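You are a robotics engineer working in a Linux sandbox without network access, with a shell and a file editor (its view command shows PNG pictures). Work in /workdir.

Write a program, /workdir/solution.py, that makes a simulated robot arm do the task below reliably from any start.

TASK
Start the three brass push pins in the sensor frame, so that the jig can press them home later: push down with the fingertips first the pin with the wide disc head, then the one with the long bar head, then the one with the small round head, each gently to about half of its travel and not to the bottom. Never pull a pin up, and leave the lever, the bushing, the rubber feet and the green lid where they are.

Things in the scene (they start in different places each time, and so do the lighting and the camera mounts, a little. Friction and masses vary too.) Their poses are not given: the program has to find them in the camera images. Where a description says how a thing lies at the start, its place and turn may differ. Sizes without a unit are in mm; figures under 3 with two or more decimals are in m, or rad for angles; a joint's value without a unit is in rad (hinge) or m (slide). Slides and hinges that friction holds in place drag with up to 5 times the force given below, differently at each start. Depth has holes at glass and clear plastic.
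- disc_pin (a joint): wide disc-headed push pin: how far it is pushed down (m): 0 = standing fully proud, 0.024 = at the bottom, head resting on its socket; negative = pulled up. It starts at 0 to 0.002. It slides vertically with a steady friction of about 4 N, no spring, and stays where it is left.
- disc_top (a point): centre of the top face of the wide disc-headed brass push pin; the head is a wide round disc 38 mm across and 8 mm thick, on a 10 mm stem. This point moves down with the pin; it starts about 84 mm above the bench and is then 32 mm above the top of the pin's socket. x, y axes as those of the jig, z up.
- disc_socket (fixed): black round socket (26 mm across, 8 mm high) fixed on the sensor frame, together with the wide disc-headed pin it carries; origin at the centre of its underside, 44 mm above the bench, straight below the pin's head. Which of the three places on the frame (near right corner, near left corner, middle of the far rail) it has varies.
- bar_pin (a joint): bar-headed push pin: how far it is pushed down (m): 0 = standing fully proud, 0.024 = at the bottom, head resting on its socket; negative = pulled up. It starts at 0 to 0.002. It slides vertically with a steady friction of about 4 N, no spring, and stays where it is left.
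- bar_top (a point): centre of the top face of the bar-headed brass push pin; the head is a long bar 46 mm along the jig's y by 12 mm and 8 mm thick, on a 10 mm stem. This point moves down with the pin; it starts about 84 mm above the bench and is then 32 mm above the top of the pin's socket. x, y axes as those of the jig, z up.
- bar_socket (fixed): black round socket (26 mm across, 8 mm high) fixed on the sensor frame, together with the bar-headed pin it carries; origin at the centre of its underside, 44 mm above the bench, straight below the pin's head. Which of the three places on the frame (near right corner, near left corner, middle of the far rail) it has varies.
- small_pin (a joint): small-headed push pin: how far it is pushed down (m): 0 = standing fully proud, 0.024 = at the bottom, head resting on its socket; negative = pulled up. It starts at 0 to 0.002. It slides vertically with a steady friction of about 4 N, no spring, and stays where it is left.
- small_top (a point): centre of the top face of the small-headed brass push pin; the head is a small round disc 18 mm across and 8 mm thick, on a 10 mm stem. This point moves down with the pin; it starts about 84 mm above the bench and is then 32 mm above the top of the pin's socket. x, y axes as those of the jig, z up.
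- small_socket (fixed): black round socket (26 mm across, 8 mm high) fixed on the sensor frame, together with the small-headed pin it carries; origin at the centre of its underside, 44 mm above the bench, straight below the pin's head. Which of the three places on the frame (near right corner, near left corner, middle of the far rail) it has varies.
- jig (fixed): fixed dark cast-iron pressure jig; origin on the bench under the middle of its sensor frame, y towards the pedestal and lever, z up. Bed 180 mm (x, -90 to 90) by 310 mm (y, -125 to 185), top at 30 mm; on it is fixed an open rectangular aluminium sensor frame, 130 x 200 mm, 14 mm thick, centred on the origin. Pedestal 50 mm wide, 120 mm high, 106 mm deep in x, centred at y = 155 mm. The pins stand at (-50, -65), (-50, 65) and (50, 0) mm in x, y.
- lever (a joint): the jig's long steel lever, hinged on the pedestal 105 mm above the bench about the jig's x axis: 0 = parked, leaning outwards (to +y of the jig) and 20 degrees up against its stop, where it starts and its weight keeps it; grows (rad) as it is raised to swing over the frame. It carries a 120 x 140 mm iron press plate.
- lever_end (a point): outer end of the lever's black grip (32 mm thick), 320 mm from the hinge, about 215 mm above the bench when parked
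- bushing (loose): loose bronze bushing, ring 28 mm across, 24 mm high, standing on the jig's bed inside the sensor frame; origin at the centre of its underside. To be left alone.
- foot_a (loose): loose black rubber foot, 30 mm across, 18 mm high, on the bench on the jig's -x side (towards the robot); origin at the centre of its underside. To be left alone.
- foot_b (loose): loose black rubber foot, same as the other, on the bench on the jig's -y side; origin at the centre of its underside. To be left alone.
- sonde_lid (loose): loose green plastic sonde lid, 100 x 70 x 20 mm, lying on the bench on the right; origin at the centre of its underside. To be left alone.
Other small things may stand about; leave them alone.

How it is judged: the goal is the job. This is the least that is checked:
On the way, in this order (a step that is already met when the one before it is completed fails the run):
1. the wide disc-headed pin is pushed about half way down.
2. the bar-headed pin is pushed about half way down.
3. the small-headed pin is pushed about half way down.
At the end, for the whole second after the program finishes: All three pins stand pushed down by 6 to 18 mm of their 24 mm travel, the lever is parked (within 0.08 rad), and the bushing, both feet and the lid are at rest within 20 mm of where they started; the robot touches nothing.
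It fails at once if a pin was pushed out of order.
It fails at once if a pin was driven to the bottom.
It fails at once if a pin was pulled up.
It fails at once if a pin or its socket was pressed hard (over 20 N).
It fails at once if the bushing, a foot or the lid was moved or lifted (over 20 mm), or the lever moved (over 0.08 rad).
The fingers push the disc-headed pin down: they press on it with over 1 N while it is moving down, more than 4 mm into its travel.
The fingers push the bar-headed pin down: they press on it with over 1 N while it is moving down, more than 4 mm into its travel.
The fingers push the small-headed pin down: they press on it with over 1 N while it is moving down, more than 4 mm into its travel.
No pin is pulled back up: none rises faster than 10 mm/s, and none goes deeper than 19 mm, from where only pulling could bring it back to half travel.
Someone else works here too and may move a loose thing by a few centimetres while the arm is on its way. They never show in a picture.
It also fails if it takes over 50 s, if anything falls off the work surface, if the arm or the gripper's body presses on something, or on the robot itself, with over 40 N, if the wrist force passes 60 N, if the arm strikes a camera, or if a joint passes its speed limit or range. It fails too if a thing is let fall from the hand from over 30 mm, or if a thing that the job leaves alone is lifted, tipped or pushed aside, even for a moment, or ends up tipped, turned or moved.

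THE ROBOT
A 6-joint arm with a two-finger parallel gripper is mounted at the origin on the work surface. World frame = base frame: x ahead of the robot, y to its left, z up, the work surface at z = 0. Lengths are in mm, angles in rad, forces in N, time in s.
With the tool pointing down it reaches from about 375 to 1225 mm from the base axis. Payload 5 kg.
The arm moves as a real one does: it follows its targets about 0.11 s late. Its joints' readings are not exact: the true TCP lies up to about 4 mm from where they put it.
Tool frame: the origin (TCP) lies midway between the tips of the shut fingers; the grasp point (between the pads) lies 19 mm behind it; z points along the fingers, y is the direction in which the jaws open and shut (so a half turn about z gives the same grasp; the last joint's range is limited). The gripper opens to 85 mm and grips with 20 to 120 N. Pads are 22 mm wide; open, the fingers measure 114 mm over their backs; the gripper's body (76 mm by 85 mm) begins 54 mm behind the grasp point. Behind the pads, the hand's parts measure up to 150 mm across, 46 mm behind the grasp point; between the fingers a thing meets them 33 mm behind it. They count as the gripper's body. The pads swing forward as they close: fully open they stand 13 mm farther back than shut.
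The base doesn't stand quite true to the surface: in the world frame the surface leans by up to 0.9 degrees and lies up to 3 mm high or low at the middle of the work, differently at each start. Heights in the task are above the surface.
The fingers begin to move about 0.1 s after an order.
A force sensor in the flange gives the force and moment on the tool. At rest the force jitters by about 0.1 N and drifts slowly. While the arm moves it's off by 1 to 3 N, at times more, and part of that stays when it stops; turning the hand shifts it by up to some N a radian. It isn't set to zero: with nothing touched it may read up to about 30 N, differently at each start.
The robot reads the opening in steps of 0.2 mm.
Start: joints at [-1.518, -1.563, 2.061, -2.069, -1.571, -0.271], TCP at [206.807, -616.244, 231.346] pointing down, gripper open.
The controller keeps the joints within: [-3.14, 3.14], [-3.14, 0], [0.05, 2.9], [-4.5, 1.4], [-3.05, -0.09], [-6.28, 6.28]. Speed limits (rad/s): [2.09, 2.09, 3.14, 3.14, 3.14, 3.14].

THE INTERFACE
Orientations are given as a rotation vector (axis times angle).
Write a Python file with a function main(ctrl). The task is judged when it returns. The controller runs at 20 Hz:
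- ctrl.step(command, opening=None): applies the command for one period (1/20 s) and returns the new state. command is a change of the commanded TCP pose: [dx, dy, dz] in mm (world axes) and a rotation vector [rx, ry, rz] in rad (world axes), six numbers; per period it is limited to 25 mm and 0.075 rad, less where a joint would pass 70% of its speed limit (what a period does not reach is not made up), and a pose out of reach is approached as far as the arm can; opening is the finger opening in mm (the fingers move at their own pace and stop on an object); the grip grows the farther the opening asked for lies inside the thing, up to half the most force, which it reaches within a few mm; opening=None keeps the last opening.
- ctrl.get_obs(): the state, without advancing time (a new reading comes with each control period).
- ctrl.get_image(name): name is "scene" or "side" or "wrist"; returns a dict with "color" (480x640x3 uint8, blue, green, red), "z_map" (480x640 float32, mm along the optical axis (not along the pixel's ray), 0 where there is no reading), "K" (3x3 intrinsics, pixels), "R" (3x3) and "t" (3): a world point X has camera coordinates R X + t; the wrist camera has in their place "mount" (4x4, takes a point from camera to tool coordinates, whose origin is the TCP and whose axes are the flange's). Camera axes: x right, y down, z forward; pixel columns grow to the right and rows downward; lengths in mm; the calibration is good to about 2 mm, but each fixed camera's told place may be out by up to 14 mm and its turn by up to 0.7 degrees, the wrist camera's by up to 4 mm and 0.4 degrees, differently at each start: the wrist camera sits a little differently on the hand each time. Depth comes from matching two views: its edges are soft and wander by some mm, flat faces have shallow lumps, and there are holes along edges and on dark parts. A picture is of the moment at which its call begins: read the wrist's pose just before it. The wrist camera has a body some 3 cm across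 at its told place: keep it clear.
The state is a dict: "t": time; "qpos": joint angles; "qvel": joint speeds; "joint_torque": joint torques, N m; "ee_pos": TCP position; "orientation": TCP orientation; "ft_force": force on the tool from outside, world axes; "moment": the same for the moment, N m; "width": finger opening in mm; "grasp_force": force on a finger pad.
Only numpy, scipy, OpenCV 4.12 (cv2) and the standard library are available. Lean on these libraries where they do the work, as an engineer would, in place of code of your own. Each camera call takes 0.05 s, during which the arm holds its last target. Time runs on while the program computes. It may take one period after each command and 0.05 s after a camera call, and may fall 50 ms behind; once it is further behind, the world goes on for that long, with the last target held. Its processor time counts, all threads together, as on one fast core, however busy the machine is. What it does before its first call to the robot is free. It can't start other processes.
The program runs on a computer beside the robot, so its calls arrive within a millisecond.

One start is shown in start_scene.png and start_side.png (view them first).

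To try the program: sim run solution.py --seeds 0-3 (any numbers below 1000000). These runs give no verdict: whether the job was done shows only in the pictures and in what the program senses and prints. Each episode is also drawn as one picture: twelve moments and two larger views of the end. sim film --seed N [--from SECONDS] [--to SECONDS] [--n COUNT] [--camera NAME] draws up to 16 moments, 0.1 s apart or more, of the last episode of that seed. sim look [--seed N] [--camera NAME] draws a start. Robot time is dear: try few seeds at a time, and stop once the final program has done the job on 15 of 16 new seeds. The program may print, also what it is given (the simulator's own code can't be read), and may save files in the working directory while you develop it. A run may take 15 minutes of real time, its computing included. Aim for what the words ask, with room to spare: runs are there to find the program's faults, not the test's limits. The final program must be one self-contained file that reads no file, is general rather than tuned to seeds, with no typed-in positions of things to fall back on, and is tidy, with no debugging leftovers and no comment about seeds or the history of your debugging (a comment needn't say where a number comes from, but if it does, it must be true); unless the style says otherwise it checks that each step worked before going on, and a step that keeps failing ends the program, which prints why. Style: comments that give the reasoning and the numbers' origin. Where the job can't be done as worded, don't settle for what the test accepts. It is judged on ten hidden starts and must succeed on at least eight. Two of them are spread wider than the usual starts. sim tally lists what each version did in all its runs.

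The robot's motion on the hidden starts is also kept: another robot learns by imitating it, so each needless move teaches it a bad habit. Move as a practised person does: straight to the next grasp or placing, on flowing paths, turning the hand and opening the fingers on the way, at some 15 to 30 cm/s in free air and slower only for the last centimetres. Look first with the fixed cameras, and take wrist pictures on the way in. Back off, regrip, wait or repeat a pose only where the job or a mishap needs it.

View /workdir/start_scene.png

View /workdir/start_side.png

```bash
cd /workdir; ls -la; sim --help; sim run --help; python3 -c "import cv2,scipy;print(cv2.__version__,scipy.__version__)"; nproc
```

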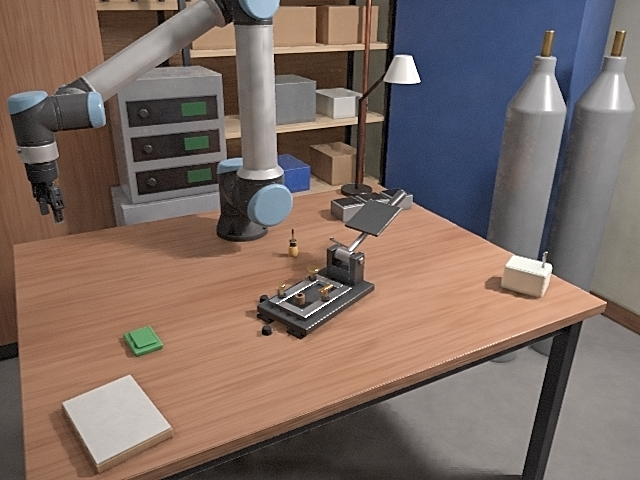

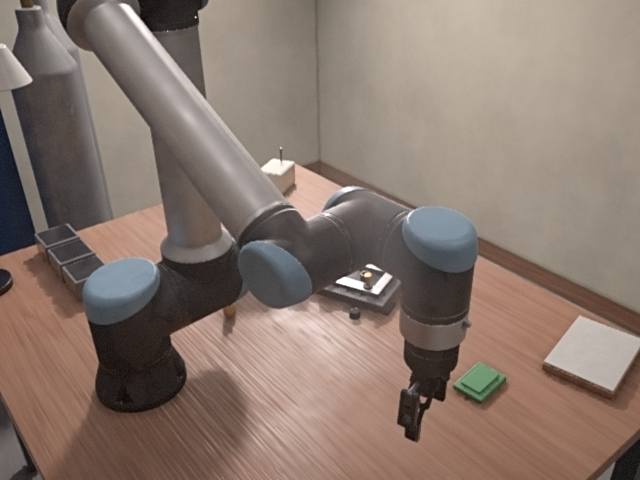

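```text
total 852
drwxr-xr-x  3 agent agent   4096 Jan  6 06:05 .
drwxr-xr-x 23 root  root    4096 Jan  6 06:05 ..
drwxr-xr-x  2 agent agent   4096 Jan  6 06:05 pics
-rw-r--r--  1 agent agent 462133 Jan  1  1970 start_scene.png
-rw-r--r--  1 agent agent 395902 Jan  1  1970 start_side.png
usage: sim [-h] {run,look,film,tally} ...

positional arguments:
  {run,look,film,tally}

options:
  -h, --help            show this help message and exit
usage: sim run [-h] [--seeds SEEDS] [--film] program

positional arguments:
  program

options:
  -h, --help     show this help message and exit
  --seeds SEEDS
  --film
4.12.0 1.16.1
4
```

```bash
cd /workdir; sim look --help; sim film --help; for s in 1 2 3; do sim look --seed $s; done; sim look --seed 1 --camera wrist; ls pics
mkdir -p d; cat > cap.py <<'E'
import numpy as np, pickle, time
def main(ctrl):
    o=ctrl.get_obs()
    D={'obs':o}
    for n in ('scene','side','wrist'): D[n]=ctrl.get_image(n)
    print(o)
    for n in ('scene','side'): print(n,D[n]['K'],-np.array(D[n]['R']).T@D[n]['t'])
    print(D['wrist']['K'],D['wrist']['mount'])
    pickle.dump(D,open('d/start_%d.pkl'%int(time.time()*1000),'wb'))
E
sim run cap.py --seeds 0-5; ls d
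```

```text
usage: sim look [-h] [--seed SEED] [--camera CAMERA]

options:
  -h, --help       show this help message and exit
  --seed SEED
  --camera CAMERA
usage: sim film [-h] [--seed SEED] [--from START] [--to STOP] [--n N]
                [--camera CAMERA]

options:
  -h, --help       show this help message and exit
  --seed SEED
  --from START
  --to STOP
  --n N
  --camera CAMERA
picture: /workdir/pics/look_1.png
picture: /workdir/pics/look_2.png
picture: /workdir/pics/look_3.png
picture: /workdir/pics/look_4.png
look_1.png
look_2.png
look_3.png
look_4.png
seed 0: ran (1.45 s)
  peaks (forces smoothed over 0.04 s; joint_speed as a share of its limit): {'wrist_N': 0.03, 'joint_speed': 0.0}
  printed:
    {'t': 0.0, 'qpos': array([-1.51800194, -1.5633009 ,  2.06120368, -2.06879931, -1.57079935,
           -0.27100518]), 'qvel': array([ 0.00183488, -0.00111912, -0.00414518, -0.00122336, -0.00354971,
           -0.00013527]), 'joint_torque': array([-2.56492163e-01, -4.14953892e+01, -4.15635619e+01, -4.14899564e+00,
            7.45473987e-04,  9.23738133e-03]), 'ee_pos': array([ 206.80626754, -616.24183438,  231.34433917]), 'orientation': array([ 2.55040811e+00, -1.83426279e+00,  9.48100226e-05]), 'ft_force': array([  6.55478923,  12.33183172, -20.63881891]), 'moment': array([ 0.40893724, -0.02348511,  0.11645068]), 'grasp_force': 0.0, 'width': 85.47}
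    scene [[540.78937215   0.         314.10989901]
     [  0.         540.78937215 237.33667435]
     [  0.           0.           1.        ]] [1726.47478168 -649.39291607  840.83033437]
    side [[632.09808393   0.         323.69062726]
     [  0.         632.09808393 239.22183304]
     [  0.           0.           1.        ]] [ -329.78083546 -1087.28722232   897.51550676]
    [[449.34720053   0.         321.98336773]
     [  0.         449.34720053 235.58653948]
     [  0.           0.           1.        ]] [[-5.29630294e-04 -9.52055379e-01 -3.05925276e-01  7.76882073e+01]
     [ 9.99999778e-01 -3.80564488e-04 -5.46903842e-04 -1.55559792e+01]
     [ 4.04258449e-04 -3.05925498e-01  9.52055369e-01 -1.43055721e+02]
     [ 0.00000000e+00  0.00000000e+00  0.00000000e+00  1.00000000e+00]]
seed 1: ran (1.45 s)
  peaks (forces smoothed over 0.04 s; joint_speed as a share of its limit): {'wrist_N': 0.03, 'joint_speed': 0.0}
  printed:
    {'t': 0.0, 'qpos': array([-1.51799964, -1.56329868,  2.06120013, -2.06880149, -1.57079876,
           -0.27099857]), 'qvel': array([-0.00061889,  0.00081564, -0.00267216, -0.00076259,  0.00473708,
            0.0031574 ]), 'joint_torque': array([ 5.67283048e-01, -4.21557079e+01, -4.13594715e+01, -4.12815874e+00,
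            5.17673931e-02,  2.11804298e-02]), 'ee_pos': array([ 206.80799553, -616.24408809,  231.34542013]), 'orientation': array([ 2.55040223e+00, -1.83426691e+00,  9.89850312e-05]), 'ft_force': array([  1.76279407, -11.94628676,  -5.32712473]), 'moment': array([ 0.03269964, -0.00199766,  0.02414553]), 'grasp_force': 0.0, 'width': 85.47}
    scene [[540.78937215   0.         314.10989901]
     [  0.         540.78937215 237.33667435]
     [  0.           0.           1.        ]] [1742.31548411 -660.77624336  783.07362842]
    side [[632.09808393   0.         323.69062726]
     [  0.         632.09808393 239.22183304]
     [  0.           0.           1.        ]] [ -318.73315511 -1065.4991883    930.24149188]
    [[449.34720053   0.         321.98336773]
     [  0.         449.34720053 235.58653948]
     [  0.           0.           1.        ]] [[-5.29630294e-04 -9.52055379e-01 -3.05925276e-01  7.76881040e+01]
     [ 9.99999778e-01 -3.80564488e-04 -5.46903842e-04 -1.55542929e+01]
     [ 4.04258449e-04 -3.05925498e-01  9.52055369e-01 -1.43056884e+02]
     [ 0.00000000e+00  0.00000000e+00  0.00000000e+00  1.00000000e+00]]
seed 2: ran (1.45 s)
  peaks (forces smoothed over 0.04 s; joint_speed as a share of its limit): {'wrist_N': 0.03, 'joint_speed': 0.0}
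  printed:
    {'t': 0.0, 'qpos': array([-1.51799643, -1.5632986 ,  2.06120179, -2.06879953, -1.57080141,
           -0.27099691]), 'qvel': array([-0.0012186 , -0.0017197 ,  0.0027136 ,  0.00097546,  0.00216432,
           -0.0027143 ]), 'joint_torque': array([-4.47278946e-01, -4.14038947e+01, -4.16058478e+01, -4.15336006e+00,
           -3.36132230e-03, -1.64466718e-02]), 'ee_pos': array([ 206.80913156, -616.24196824,  231.34410421]), 'orientation': array([ 2.55040465e+00, -1.83426563e+00,  9.20990266e-05]), 'ft_force': array([ -0.49246701,  -4.39607182, -17.76223846]), 'moment': array([ 0.09709836, -0.26854412,  0.06460417]), 'grasp_force': 0.0, 'width': 85.47}
    scene [[540.78937215   0.         314.10989901]
     [  0.         540.78937215 237.33667435]
     [  0.           0.           1.        ]] [1740.8251014  -638.27839226  817.73839721]
    side [[632.09808393   0.         323.69062726]
     [  0.         632.09808393 239.22183304]
     [  0.           0.           1.        ]] [ -334.20070795 -1067.13181011   928.31731659]
    [[449.34720053   0.         321.98336773]
     [  0.         449.34720053 235.58653948]
     [  0.           0.           1.        ]] [[-5.29630294e-04 -9.52055379e-01 -3.05925276e-01  7.76873609e+01]
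     [ 9.99999778e-01 -3.80564488e-04 -5.46903842e-04 -1.55493393e+01]
     [ 4.04258449e-04 -3.05925498e-01  9.52055369e-01 -1.43059685e+02]
     [ 0.00000000e+00  0.00000000e+00  0.00000000e+00  1.00000000e+00]]
seed 3: ran (1.45 s)
  peaks (forces smoothed over 0.04 s; joint_speed as a share of its limit): {'wrist_N': 0.03, 'joint_speed': 0.0}
  printed:
    {'t': 0.0, 'qpos': array([-1.51799864, -1.56329903,  2.06119937, -2.06879979, -1.57079548,
           -0.27100027]), 'qvel': array([-0.00194327,  0.00180103,  0.00068217,  0.00207971, -0.00091968,
           -0.00174472]), 'joint_torque': array([-7.46439464e-01, -4.19422181e+01, -4.14556893e+01, -4.11366071e+00,
           -1.72707850e-02, -3.23503053e-03]), 'ee_pos': array([ 206.80956208, -616.24374684,  231.34590453]), 'orientation': array([ 2.55040676e+00, -1.83426492e+00,  1.02420742e-04]), 'ft_force': array([5.8784561 , 0.11359919, 0.81702562]), 'moment': array([-0.00973723, -0.07535949,  0.05156547]), 'grasp_force': 0.0, 'width': 85.47}
    scene [[540.78937215   0.         314.10989901]
     [  0.         540.78937215 237.33667435]
     [  0.           0.           1.        ]] [1732.45922083 -646.96370129  837.02384189]
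    side [[632.09808393   0.         323.69062726]
     [  0.         632.09808393 239.22183304]
     [  0.           0.           1.        ]] [ -364.0223181  -1052.11238159   888.6225542 ]
    [[449.34720053   0.         321.98336773]
     [  0.         449.34720053 235.58653948]
     [  0.           0.           1.        ]] [[-5.29630294e-04 -9.52055379e-01 -3.05925276e-01  7.76874004e+01]
     [ 9.99999778e-01 -3.80564488e-04 -5.46903842e-04 -1.55538837e+01]
     [ 4.04258449e-04 -3.05925498e-01  9.52055369e-01 -1.43056290e+02]
     [ 0.00000000e+00  0.00000000e+00  0.00000000e+00  1.00000000e+00]]
seed 4: ran (1.45 s)
  peaks (forces smoothed over 0.04 s; joint_speed as a share of its limit): {'wrist_N': 0.05, 'joint_speed': 0.0}
  printed:
    {'t': 0.0, 'qpos': array([-1.51799906, -1.56329859,  2.06120111, -2.06879779, -1.57079826,
           -0.27100019]), 'qvel': array([-0.00026845,  0.00099525, -0.00079509, -0.00176274, -0.0013436 ,
            0.00067491]), 'joint_torque': array([ 4.78087406e-01, -4.23452597e+01, -4.13328242e+01, -4.11887651e+00,
            1.23036508e-03, -1.25179060e-02]), 'ee_pos': array([ 206.80841852, -616.24234635,  231.34431019]), 'orientation': array([ 2.55040753e+00, -1.83426645e+00,  9.49152245e-05]), 'ft_force': array([-14.78578913,  -1.36149474,  -4.40071965]), 'moment': array([-0.07056426,  0.40735152,  0.12030528]), 'grasp_force': 0.0, 'width': 85.47}
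    scene [[540.78937215   0.         314.10989901]
     [  0.         540.78937215 237.33667435]
     [  0.           0.           1.        ]] [1748.83331924 -618.52982811  823.97023134]
    side [[632.09808393   0.         323.69062726]
     [  0.         632.09808393 239.22183304]
     [  0.           0.           1.        ]] [ -306.65937561 -1093.66610445   947.09364501]
    [[449.34720053   0.         321.98336773]
     [  0.         449.34720053 235.58653948]
     [  0.           0.           1.        ]] [[-5.29630294e-04 -9.52055379e-01 -3.05925276e-01  7.76886009e+01]
     [ 9.99999778e-01 -3.80564488e-04 -5.46903842e-04 -1.55552887e+01]
     [ 4.04258449e-04 -3.05925498e-01  9.52055369e-01 -1.43056761e+02]
     [ 0.00000000e+00  0.00000000e+00  0.00000000e+00  1.00000000e+00]]
seed 5: ran (1.45 s)
  peaks (forces smoothed over 0.04 s; joint_speed as a share of its limit): {'wrist_N': 0.04, 'joint_speed': 0.0}
  printed:
    {'t': 0.0, 'qpos': array([-1.51799863, -1.56330115,  2.06120051, -2.06880335, -1.57079788,
           -0.27100314]), 'qvel': array([ 0.00141232,  0.00423696, -0.00150409, -0.00377396,  0.00237921,
           -0.00028308]), 'joint_torque': array([-4.16901288e-01, -4.12644251e+01, -4.16926592e+01, -4.13931580e+00,
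           -2.38403583e-02,  1.03831633e-02]), 'ee_pos': array([ 206.80888352, -616.24406922,  231.34695762]), 'orientation': array([ 2.55040529e+00, -1.83425832e+00,  1.03953539e-04]), 'ft_force': array([  2.71107514, -14.46436671,  -2.86830799]), 'moment': array([-0.98741663, -0.09911743, -0.43962756]), 'grasp_force': 0.0, 'width': 85.47}
    scene [[540.78937215   0.         314.10989901]
     [  0.         540.78937215 237.33667435]
     [  0.           0.           1.        ]] [1736.62446466 -660.08623515  816.63284516]
    side [[632.09808393   0.         323.69062726]
     [  0.         632.09808393 239.22183304]
     [  0.           0.           1.        ]] [ -351.34119579 -1082.23160828   914.30679516]
    [[449.34720053   0.         321.98336773]
     [  0.         449.34720053 235.58653948]
     [  0.           0.           1.        ]] [[-5.29630294e-04 -9.52055379e-01 -3.05925276e-01  7.76872677e+01]
     [ 9.99999778e-01 -3.80564488e-04 -5.46903842e-04 -1.55503087e+01]
     [ 4.04258449e-04 -3.05925498e-01  9.52055369e-01 -1.43058836e+02]
     [ 0.00000000e+00  0.00000000e+00  0.00000000e+00  1.00000000e+00]]
6 run
start_1799215567268.pkl
start_1799215567692.pkl
start_1799215567892.pkl
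start_1799215569007.pkl
start_1799215575176.pkl
start_1799215575250.pkl
```

```bash
cd /workdir; cat > v.py <<'E'
import pickle,glob,cv2,numpy as np
rows=[];ims=[]
for f in sorted(glob.glob('d/start*')):
    D=pickle.load(open(f,'rb'));s=D['scene']
    ims.append(s['color'])
    K,R,t=[np.array(s[k]) for k in 'KRt']
    v,u=np.mgrid[:480,:640];z=s['z_map']
    P=(np.stack([(u-K[0,2])/K[0,0]*z,(v-K[1,2])/K[1,1]*z,z],-1)-t)@R
    h=cv2.applyColorMap(np.clip((P[...,2]+20)/160*255,0,255).astype('u1'),cv2.COLORMAP_TURBO);h[z==0]=0
    c=lambda a:cv2.resize(a[170:370,220:440],None,fx=2.5,fy=2.5,interpolation=cv2.INTER_NEAREST)
    rows.append(np.hstack([c(s['color']),c(h)]))
cv2.imwrite('a.png',np.vstack([np.hstack(rows[i:i+2]) for i in (0,2,4)]))
cv2.imwrite('b.png',np.vstack([np.hstack(ims[:3]),np.hstack(ims[3:])]))
E
python3 v.py
```

View /workdir/a.png

View /workdir/b.png

View /workdir/pics/look_4.png

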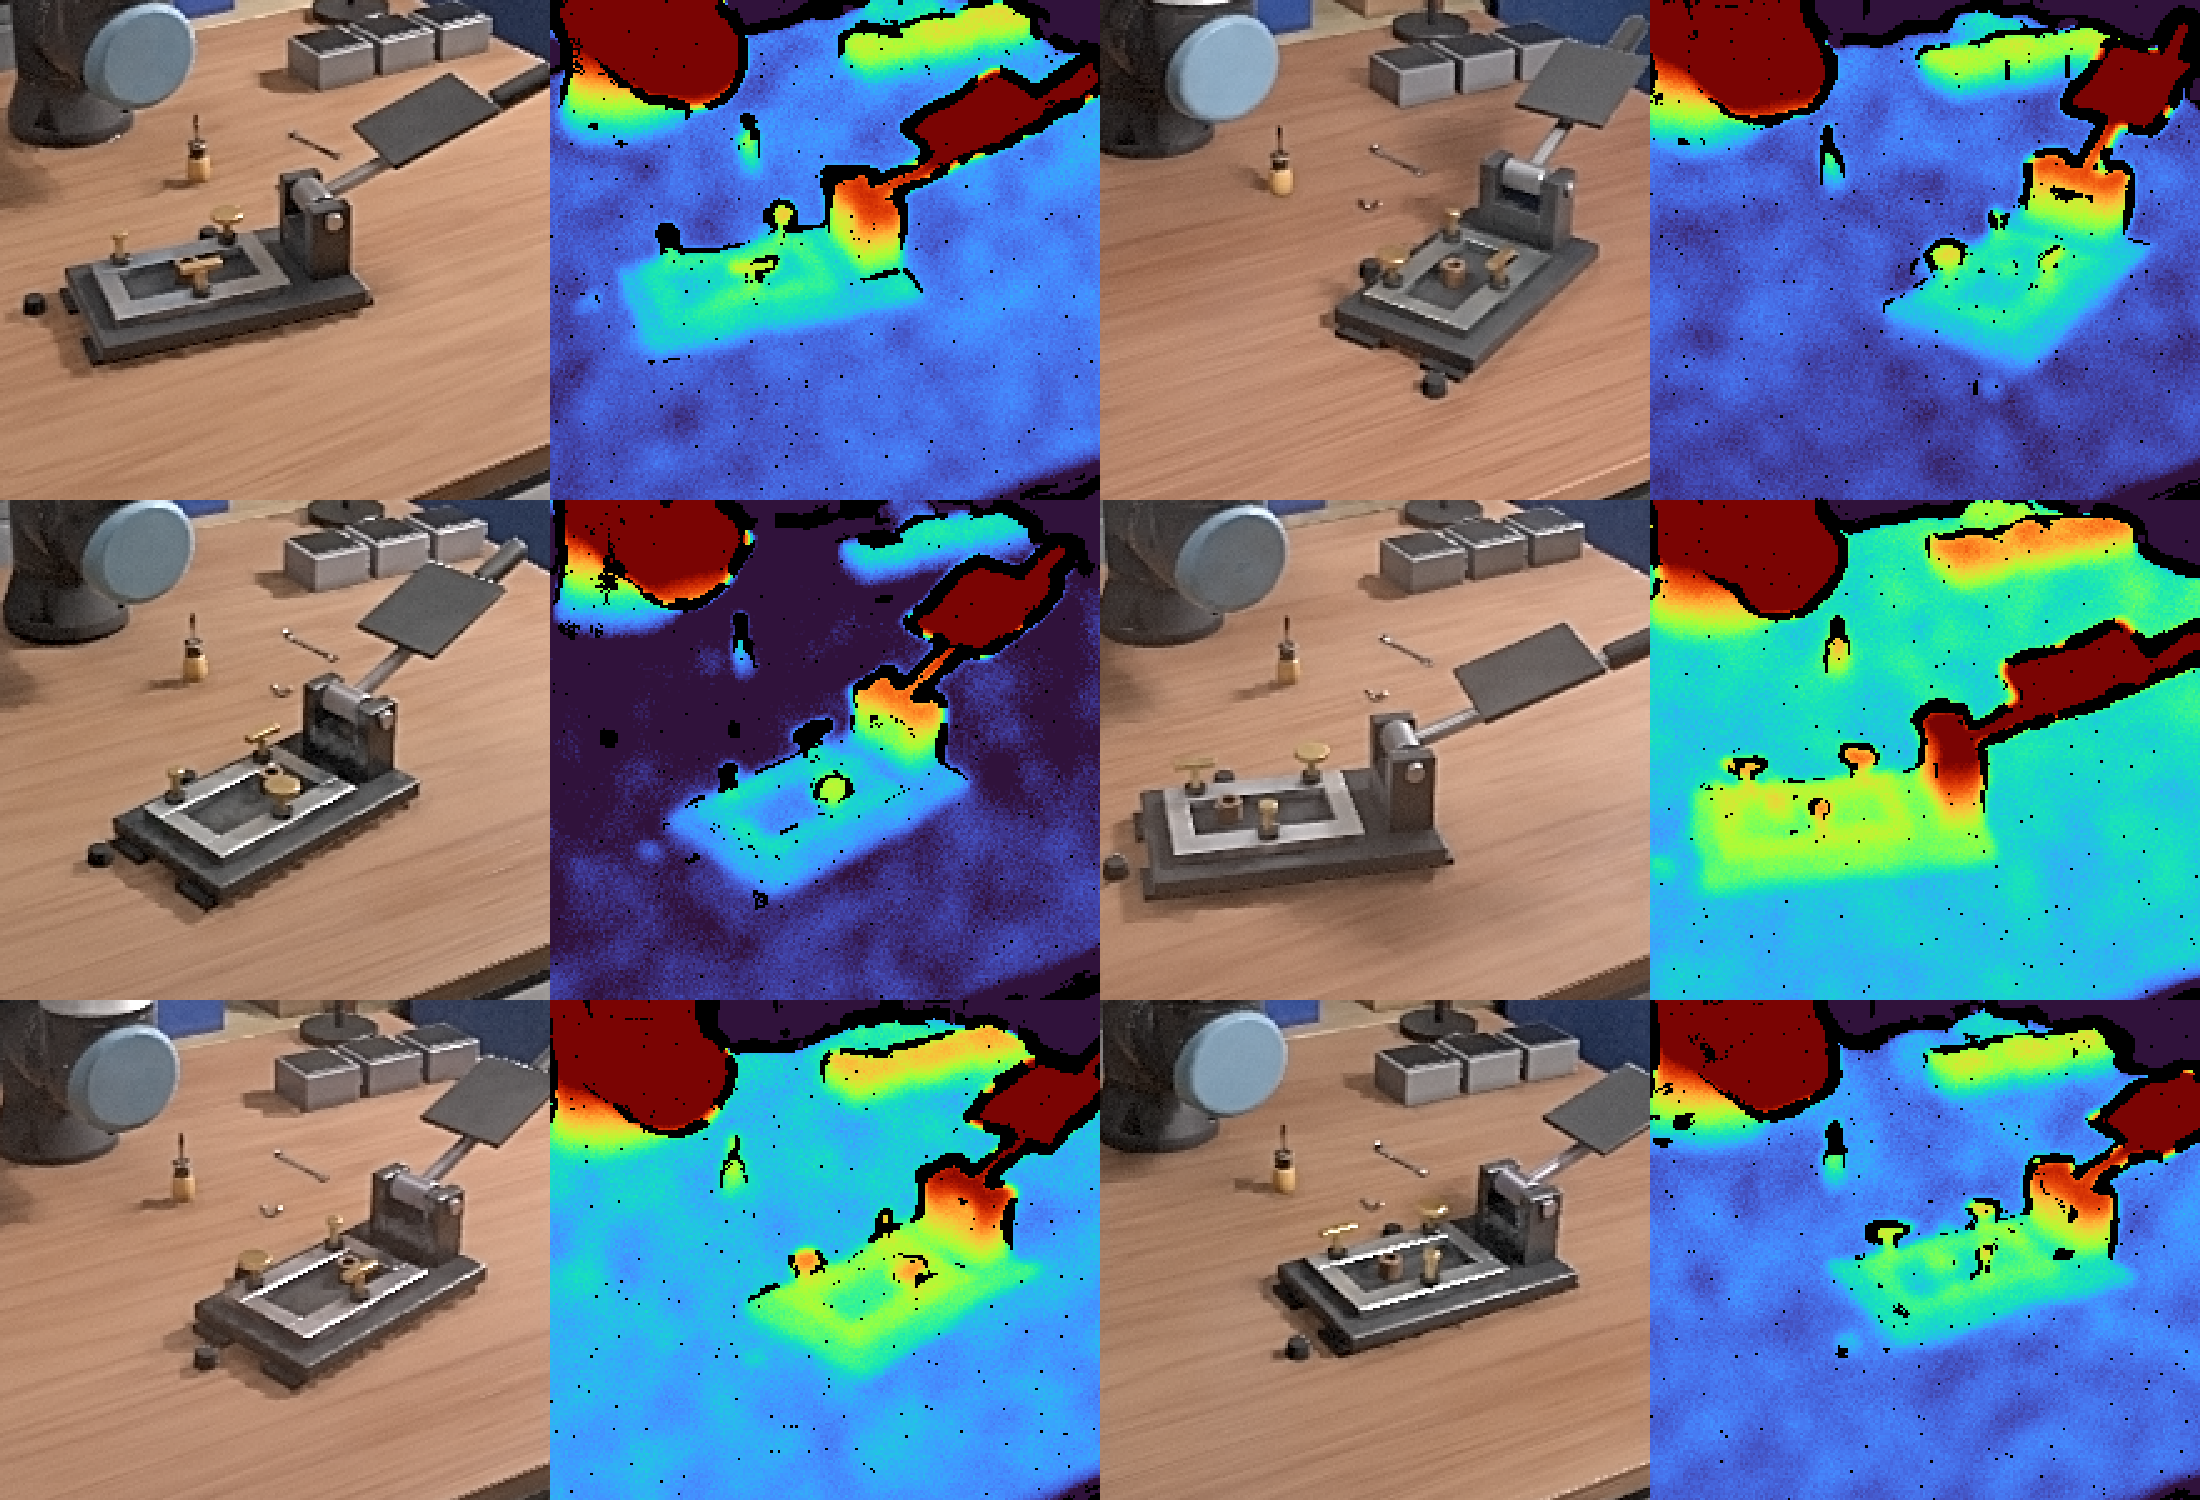

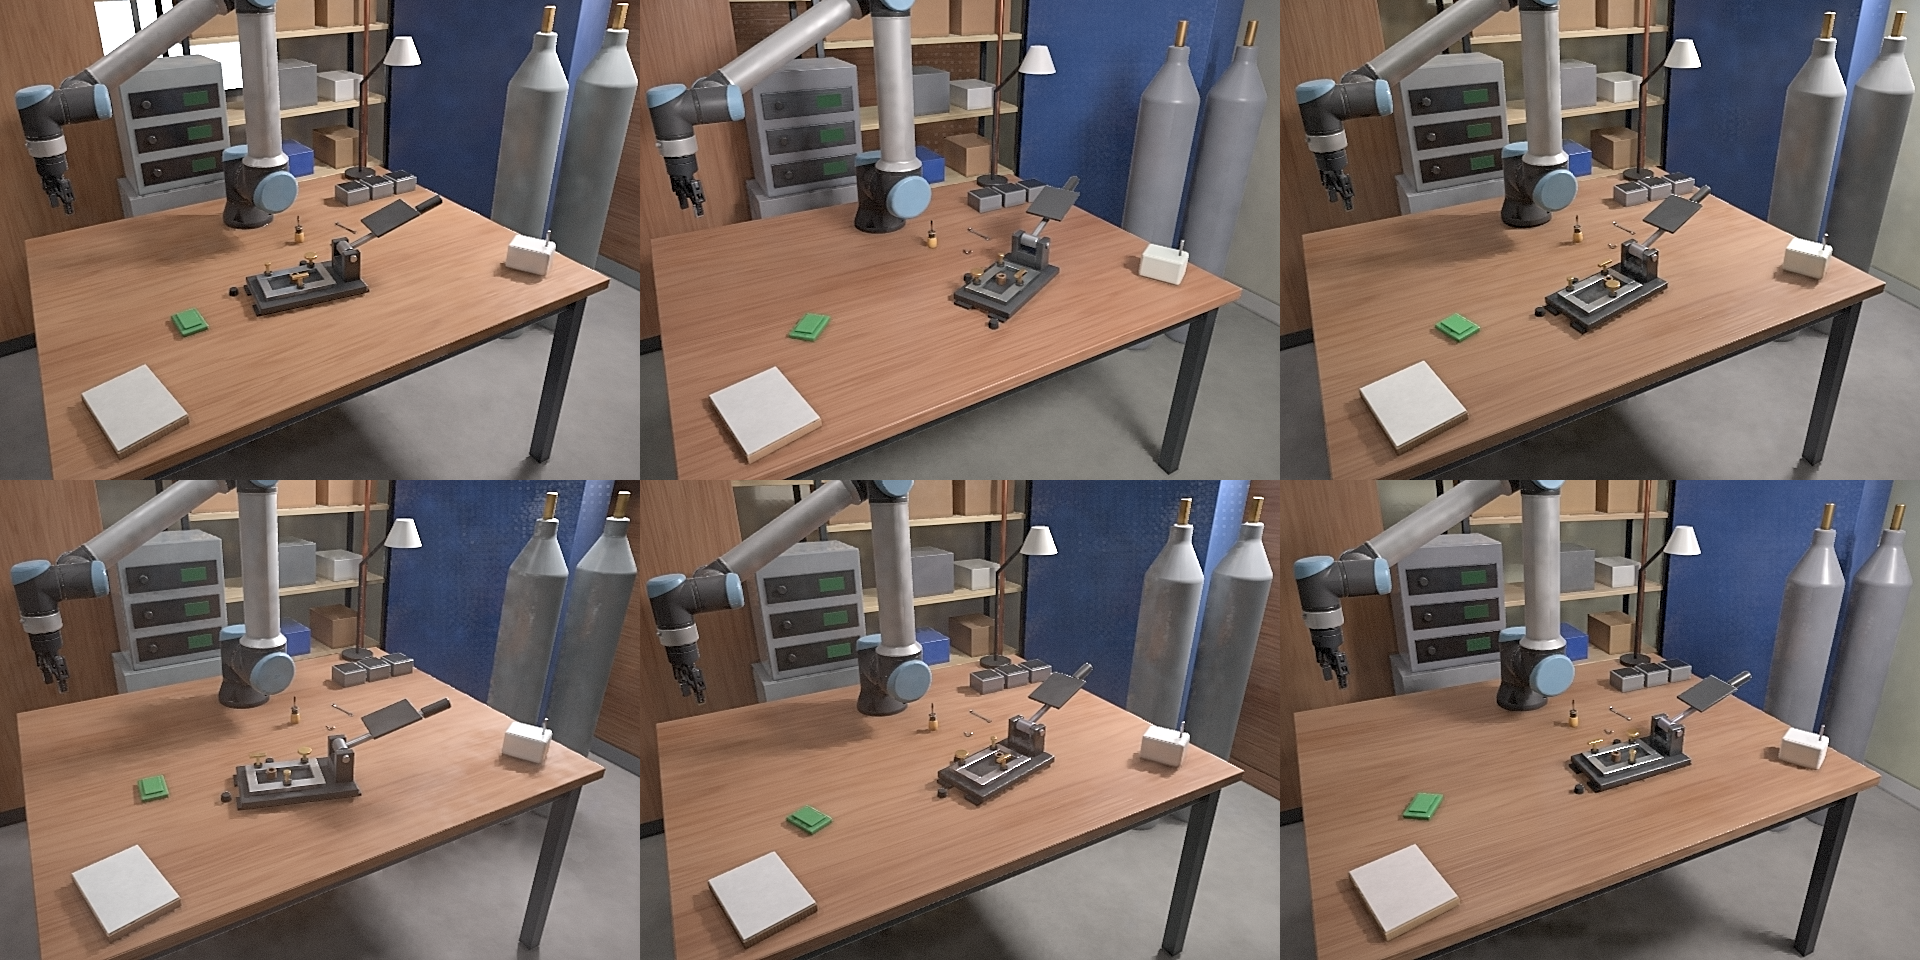

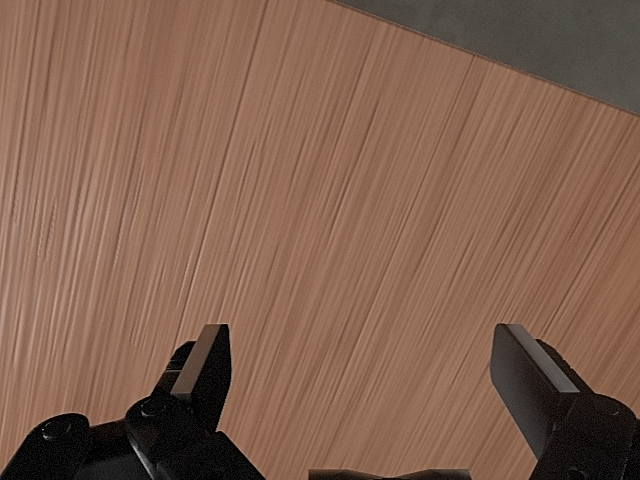

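```bash
cd /workdir; cat > coarse.py <<'E'
import numpy as np, cv2
from scipy.spatial.transform import Rotation as Rot
def cloud(img,R,c,step=1):
    K=np.asarray(img['K']); z=img['z_map'][::step,::step]
    v,u=np.nonzero(z>0); d=z[v,u]
    return np.c_[(u*step-K[0,2])/K[0,0]*d,(v*step-K[1,2])/K[1,1]*d,d]@R.T+c
def fit_plane(P,bands):
    co=np.array([0,0,np.median(P[:,2])]);A=np.c_[P[:,:2],np.ones(len(P))]
    for b in bands:
        k=abs(P[:,2]-A@co)<b
        co=np.linalg.lstsq(A[k],P[k,2],rcond=None)[0]
    return co
def tmpl(x,y):
    box=lambda hx,y0,y1:(abs(x)<hx)&(y>y0)&(y<y1)
    low=np.where(box(90,-125,185),1.,np.where(box(125,-160,220),-1.,0))
    low[box(53,130,180)]=0
    high=np.where(box(53,130,180)|box(60,260,390),1.,0)-box(90,-125,110)
    return low,high
def find(img):
    R=np.asarray(img['R']);c=-R.T@np.asarray(img['t'])
    P=cloud(img,R.T,c)
    r=np.hypot(P[:,0],P[:,1])
    P=P[(r>200)&(r<1300)&(P[:,0]>0)&(abs(P[:,2]-100)<170)]
    co=fit_plane(P[P[:,2]<60][::10],(30,15,8,8))
    h=P[:,2]-P[:,:2]@co[:2]-co[2]
    C=8.;n=163
    ij=np.floor((P[:,:2]+[0,1304])/C).astype(int)
    def grid(k):
        g=np.zeros((n,2*n),'f4');g[ij[k,0],ij[k,1]]=1;return g
    low=grid((h>20)&(h<55));high=grid(h>95)
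    L=low-grid(h<12)*(1-low)
    pts=lambda g:(np.argwhere(g!=0)+.5)*C-[0,1304]
    a=(np.arange(-50,51))*C;X,Y=np.meshgrid(a,a,indexing='ij')
    L=np.pad(L,50);H=np.pad(high,50)
    best=[]
    for yaw in np.radians(np.arange(-180,180,5)):
        cs,sn=np.cos(yaw),np.sin(yaw)
        tl,th=tmpl(cs*X+sn*Y,-sn*X+cs*Y)
        s=cv2.matchTemplate(L,tl.astype('f4'),cv2.TM_CCORR)+cv2.matchTemplate(H,th.astype('f4'),cv2.TM_CCORR)
        _,m,_,(j,i)=cv2.minMaxLoc(s)
        best.append((m,(i+.5)*C,(j+.5)*C-1304,yaw))
    return max(best),co,best
if __name__=='__main__':
    import glob,pickle,time
    for f in sorted(glob.glob('d/start*')):
        t=time.process_time();b,co,al=find(pickle.load(open(f,'rb'))['scene'])
        print(np.round(b[:3]),np.degrees(b[3]),co,time.process_time()-t,max(a[0] for a in al if np.cos(a[3]-b[3])<.7))
E
python3 coarse.py
cat coarse.py | sed '/^if __name__/,$d' > cap2.py; cat >> cap2.py <<'E'
import pickle
def main(ctrl):
    o=ctrl.get_obs(); sc=ctrl.get_image('scene')
    (m,x,y,yaw),co,_=find(sc)
    J=Rot.from_euler('z',yaw)
    Rg=Rot.from_euler('z',yaw-np.pi/2)*Rot.from_euler('x',np.pi)
    p=o['ee_pos'].copy();Rc=Rot.from_rotvec(o['orientation']);S=[]
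    def go(g,Rg,op=None,shots=()):
        nonlocal p,Rc
        n=int(np.linalg.norm(g-p)/8)+8;p0=p.copy();w=(Rg*Rc.inv()).as_rotvec();s0=0
        for i in range(1,n+1):
            s=(1-np.cos(np.pi*i/n))/2
            ctrl.step(np.r_[(g-p0)*(s-s0),w*(s-s0)],op);s0=s
            if n-i in shots: shot()
        p=g;Rc=Rg
    def shot():
        o=ctrl.get_obs();S.append((o,ctrl.get_image('wrist')))
    at=lambda a,b,z:np.array([x,y,0])+J.apply([a,b,z])
    go(at(-30,-30,220),Rg,None,(36,28,20,10))
    for _ in range(6):ctrl.step(np.zeros(6))
    shot()
    go(at(-50,-65,140),Rg,0)
    for _ in range(6):ctrl.step(np.zeros(6))
    shot();print(ctrl.get_obs())
    pickle.dump((sc,(x,y,yaw),S),open('d/w_%d_%d.pkl'%(x,y),'wb'))
E
sim run cap2.py --seeds 0-2
```

```text
[1235.  548.  -68.] -10.0 [ 0.00149633  0.02171216 -1.06244792] 0.7716878750000002 864.9998779296875
[1243.  644.  116.] 25.0 [-0.01079554  0.00527939  0.06455055] 0.7055498010000001 889.9998779296875
[1212.  628.  -36.] 14.999999999999998 [ 1.71511626e-02  7.57754236e-04 -2.79137710e+01] 0.7537361679999997 859.0
[1274.  604. -116.] -14.999999999999998 [-9.28020535e-03  1.68038140e-02  3.11525331e+01] 0.7223517830000001 861.9998779296875
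[1228.  612.   84.] 14.999999999999998 [-1.61435916e-02 -1.48351714e-03  2.60602777e+01] 0.8032504559999998 874.9999389648438
[1210.  580.   68.] 0.0 [-0.00688064  0.0082917   6.71448555] 0.8200983939999995 860.9998779296875
seed 0: ran (7.39 s, 0.09 s of it while the program computed)
  peaks (forces smoothed over 0.04 s; joint_speed as a share of its limit): {'wrist_N': 2.09, 'joint_speed': 0.2}
  printed:
    {'t': 6.0917, 'qpos': array([-0.61229045, -1.60991626,  2.30019001, -2.26104068, -1.57079973,
            1.22032214]), 'qvel': array([-0.00110652,  0.00278288,  0.00225419,  0.00092739, -0.00183816,
           -0.00207885]), 'joint_torque': array([-3.84530083e-01, -3.27061368e+01, -3.69307998e+01, -4.10965733e+00,
           -3.52358191e-02,  2.60273034e-02]), 'ee_pos': array([ 538.87636442, -165.84502017,  139.99420135]), 'orientation': array([ 1.91245207e+00, -2.49239961e+00, -4.24655683e-05]), 'ft_force': array([  9.62335097,  11.16585563, -20.7448486 ]), 'moment': array([ 0.48304971, -0.16166717,  0.13452332]), 'grasp_force': 0.0, 'width': 0.0}
seed 1: ran (8.73 s, 0.08 s of it while the program computed)
  peaks (forces smoothed over 0.04 s; joint_speed as a share of its limit): {'wrist_N': 1.91, 'joint_speed': 0.23}
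  printed:
    {'t': 7.4333, 'qpos': array([-0.22375459, -1.50301866,  2.19116455, -2.25891246, -1.57079941,
            0.91072424]), 'qvel': array([-0.00017731, -0.00075388, -0.00122187,  0.00229701, -0.00138043,
           -0.00269973]), 'joint_torque': array([-2.33306777e-01, -4.25893564e+01, -3.71802055e+01, -4.13336606e+00,
            8.72594848e-04, -6.37579667e-03]), 'ee_pos': array([626.14979325,  35.9577513 , 139.9933698 ]), 'orientation': array([ 2.64956896e+00, -1.68798919e+00, -4.23933552e-05]), 'ft_force': array([  2.0879375 , -11.30503188,  -4.76346894]), 'moment': array([ 0.02508719, -0.01286958,  0.00060431]), 'grasp_force': 0.0, 'width': 0.0}
seed 2: ran (7.46 s, 0.11 s of it while the program computed)
  peaks (forces smoothed over 0.04 s; joint_speed as a share of its limit): {'wrist_N': 2.08, 'joint_speed': 0.21}
  printed:
    {'t': 6.1583, 'qpos': array([-0.60115346, -1.72479975,  2.39975349, -2.24572347, -1.57079754,
            1.14419166]), 'qvel': array([ 0.00089192,  0.00428707,  0.00030589, -0.00236374,  0.0002942 ,
           -0.00183101]), 'joint_torque': array([-3.50823711e-01, -2.20950731e+01, -3.73474589e+01, -4.12350645e+00,
           -2.04500093e-03, -2.95465131e-02]), 'ee_pos': array([ 487.46688719, -123.33059491,  139.99614073]), 'orientation': array([ 2.01935241e+00, -2.40660925e+00, -3.97471131e-05]), 'ft_force': array([ -0.99942988,  -4.56459671, -17.36830354]), 'moment': array([-0.03444601, -0.27427928,  0.07332573]), 'grasp_force': 0.0, 'width': 0.0}
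seed 0 drawn, picture: /workdir/pics/film_9_0.png
seed 1 drawn, picture: /workdir/pics/film_9_1.png
seed 2 drawn, picture: /workdir/pics/film_9_2.png
3 run
```

```bash
cd /workdir; cat > v2.py <<'E'
import pickle,glob,cv2,numpy as np
from coarse import *
rows=[]
for f in sorted(glob.glob('d/w_*')):
    sc,j,S=pickle.load(open(f,'rb'));a=[];b=[]
    for o,s in S[1:]:
        Rt=Rot.from_rotvec(o['orientation']).as_matrix();M=np.array(s['mount']);K=np.array(s['K'])
        v,u=np.mgrid[:480,:640];z=s['z_map']
        P=np.stack([(u-K[0,2])/K[0,0]*z,(v-K[1,2])/K[1,1]*z,z],-1)@(Rt@M[:3,:3]).T+Rt@M[:3,3]+o['ee_pos']
        h=cv2.applyColorMap(np.clip((P[...,2]+10)/130*255,0,255).astype('u1'),cv2.COLORMAP_TURBO);h[z==0]=0
        a.append(s['color']);b.append(h)
    rows+= [np.hstack(a[1:]),np.hstack(b[1:])]
cv2.imwrite('a.png',np.vstack(rows[:4]))
E
python3 v2.py
```

View /workdir/a.png

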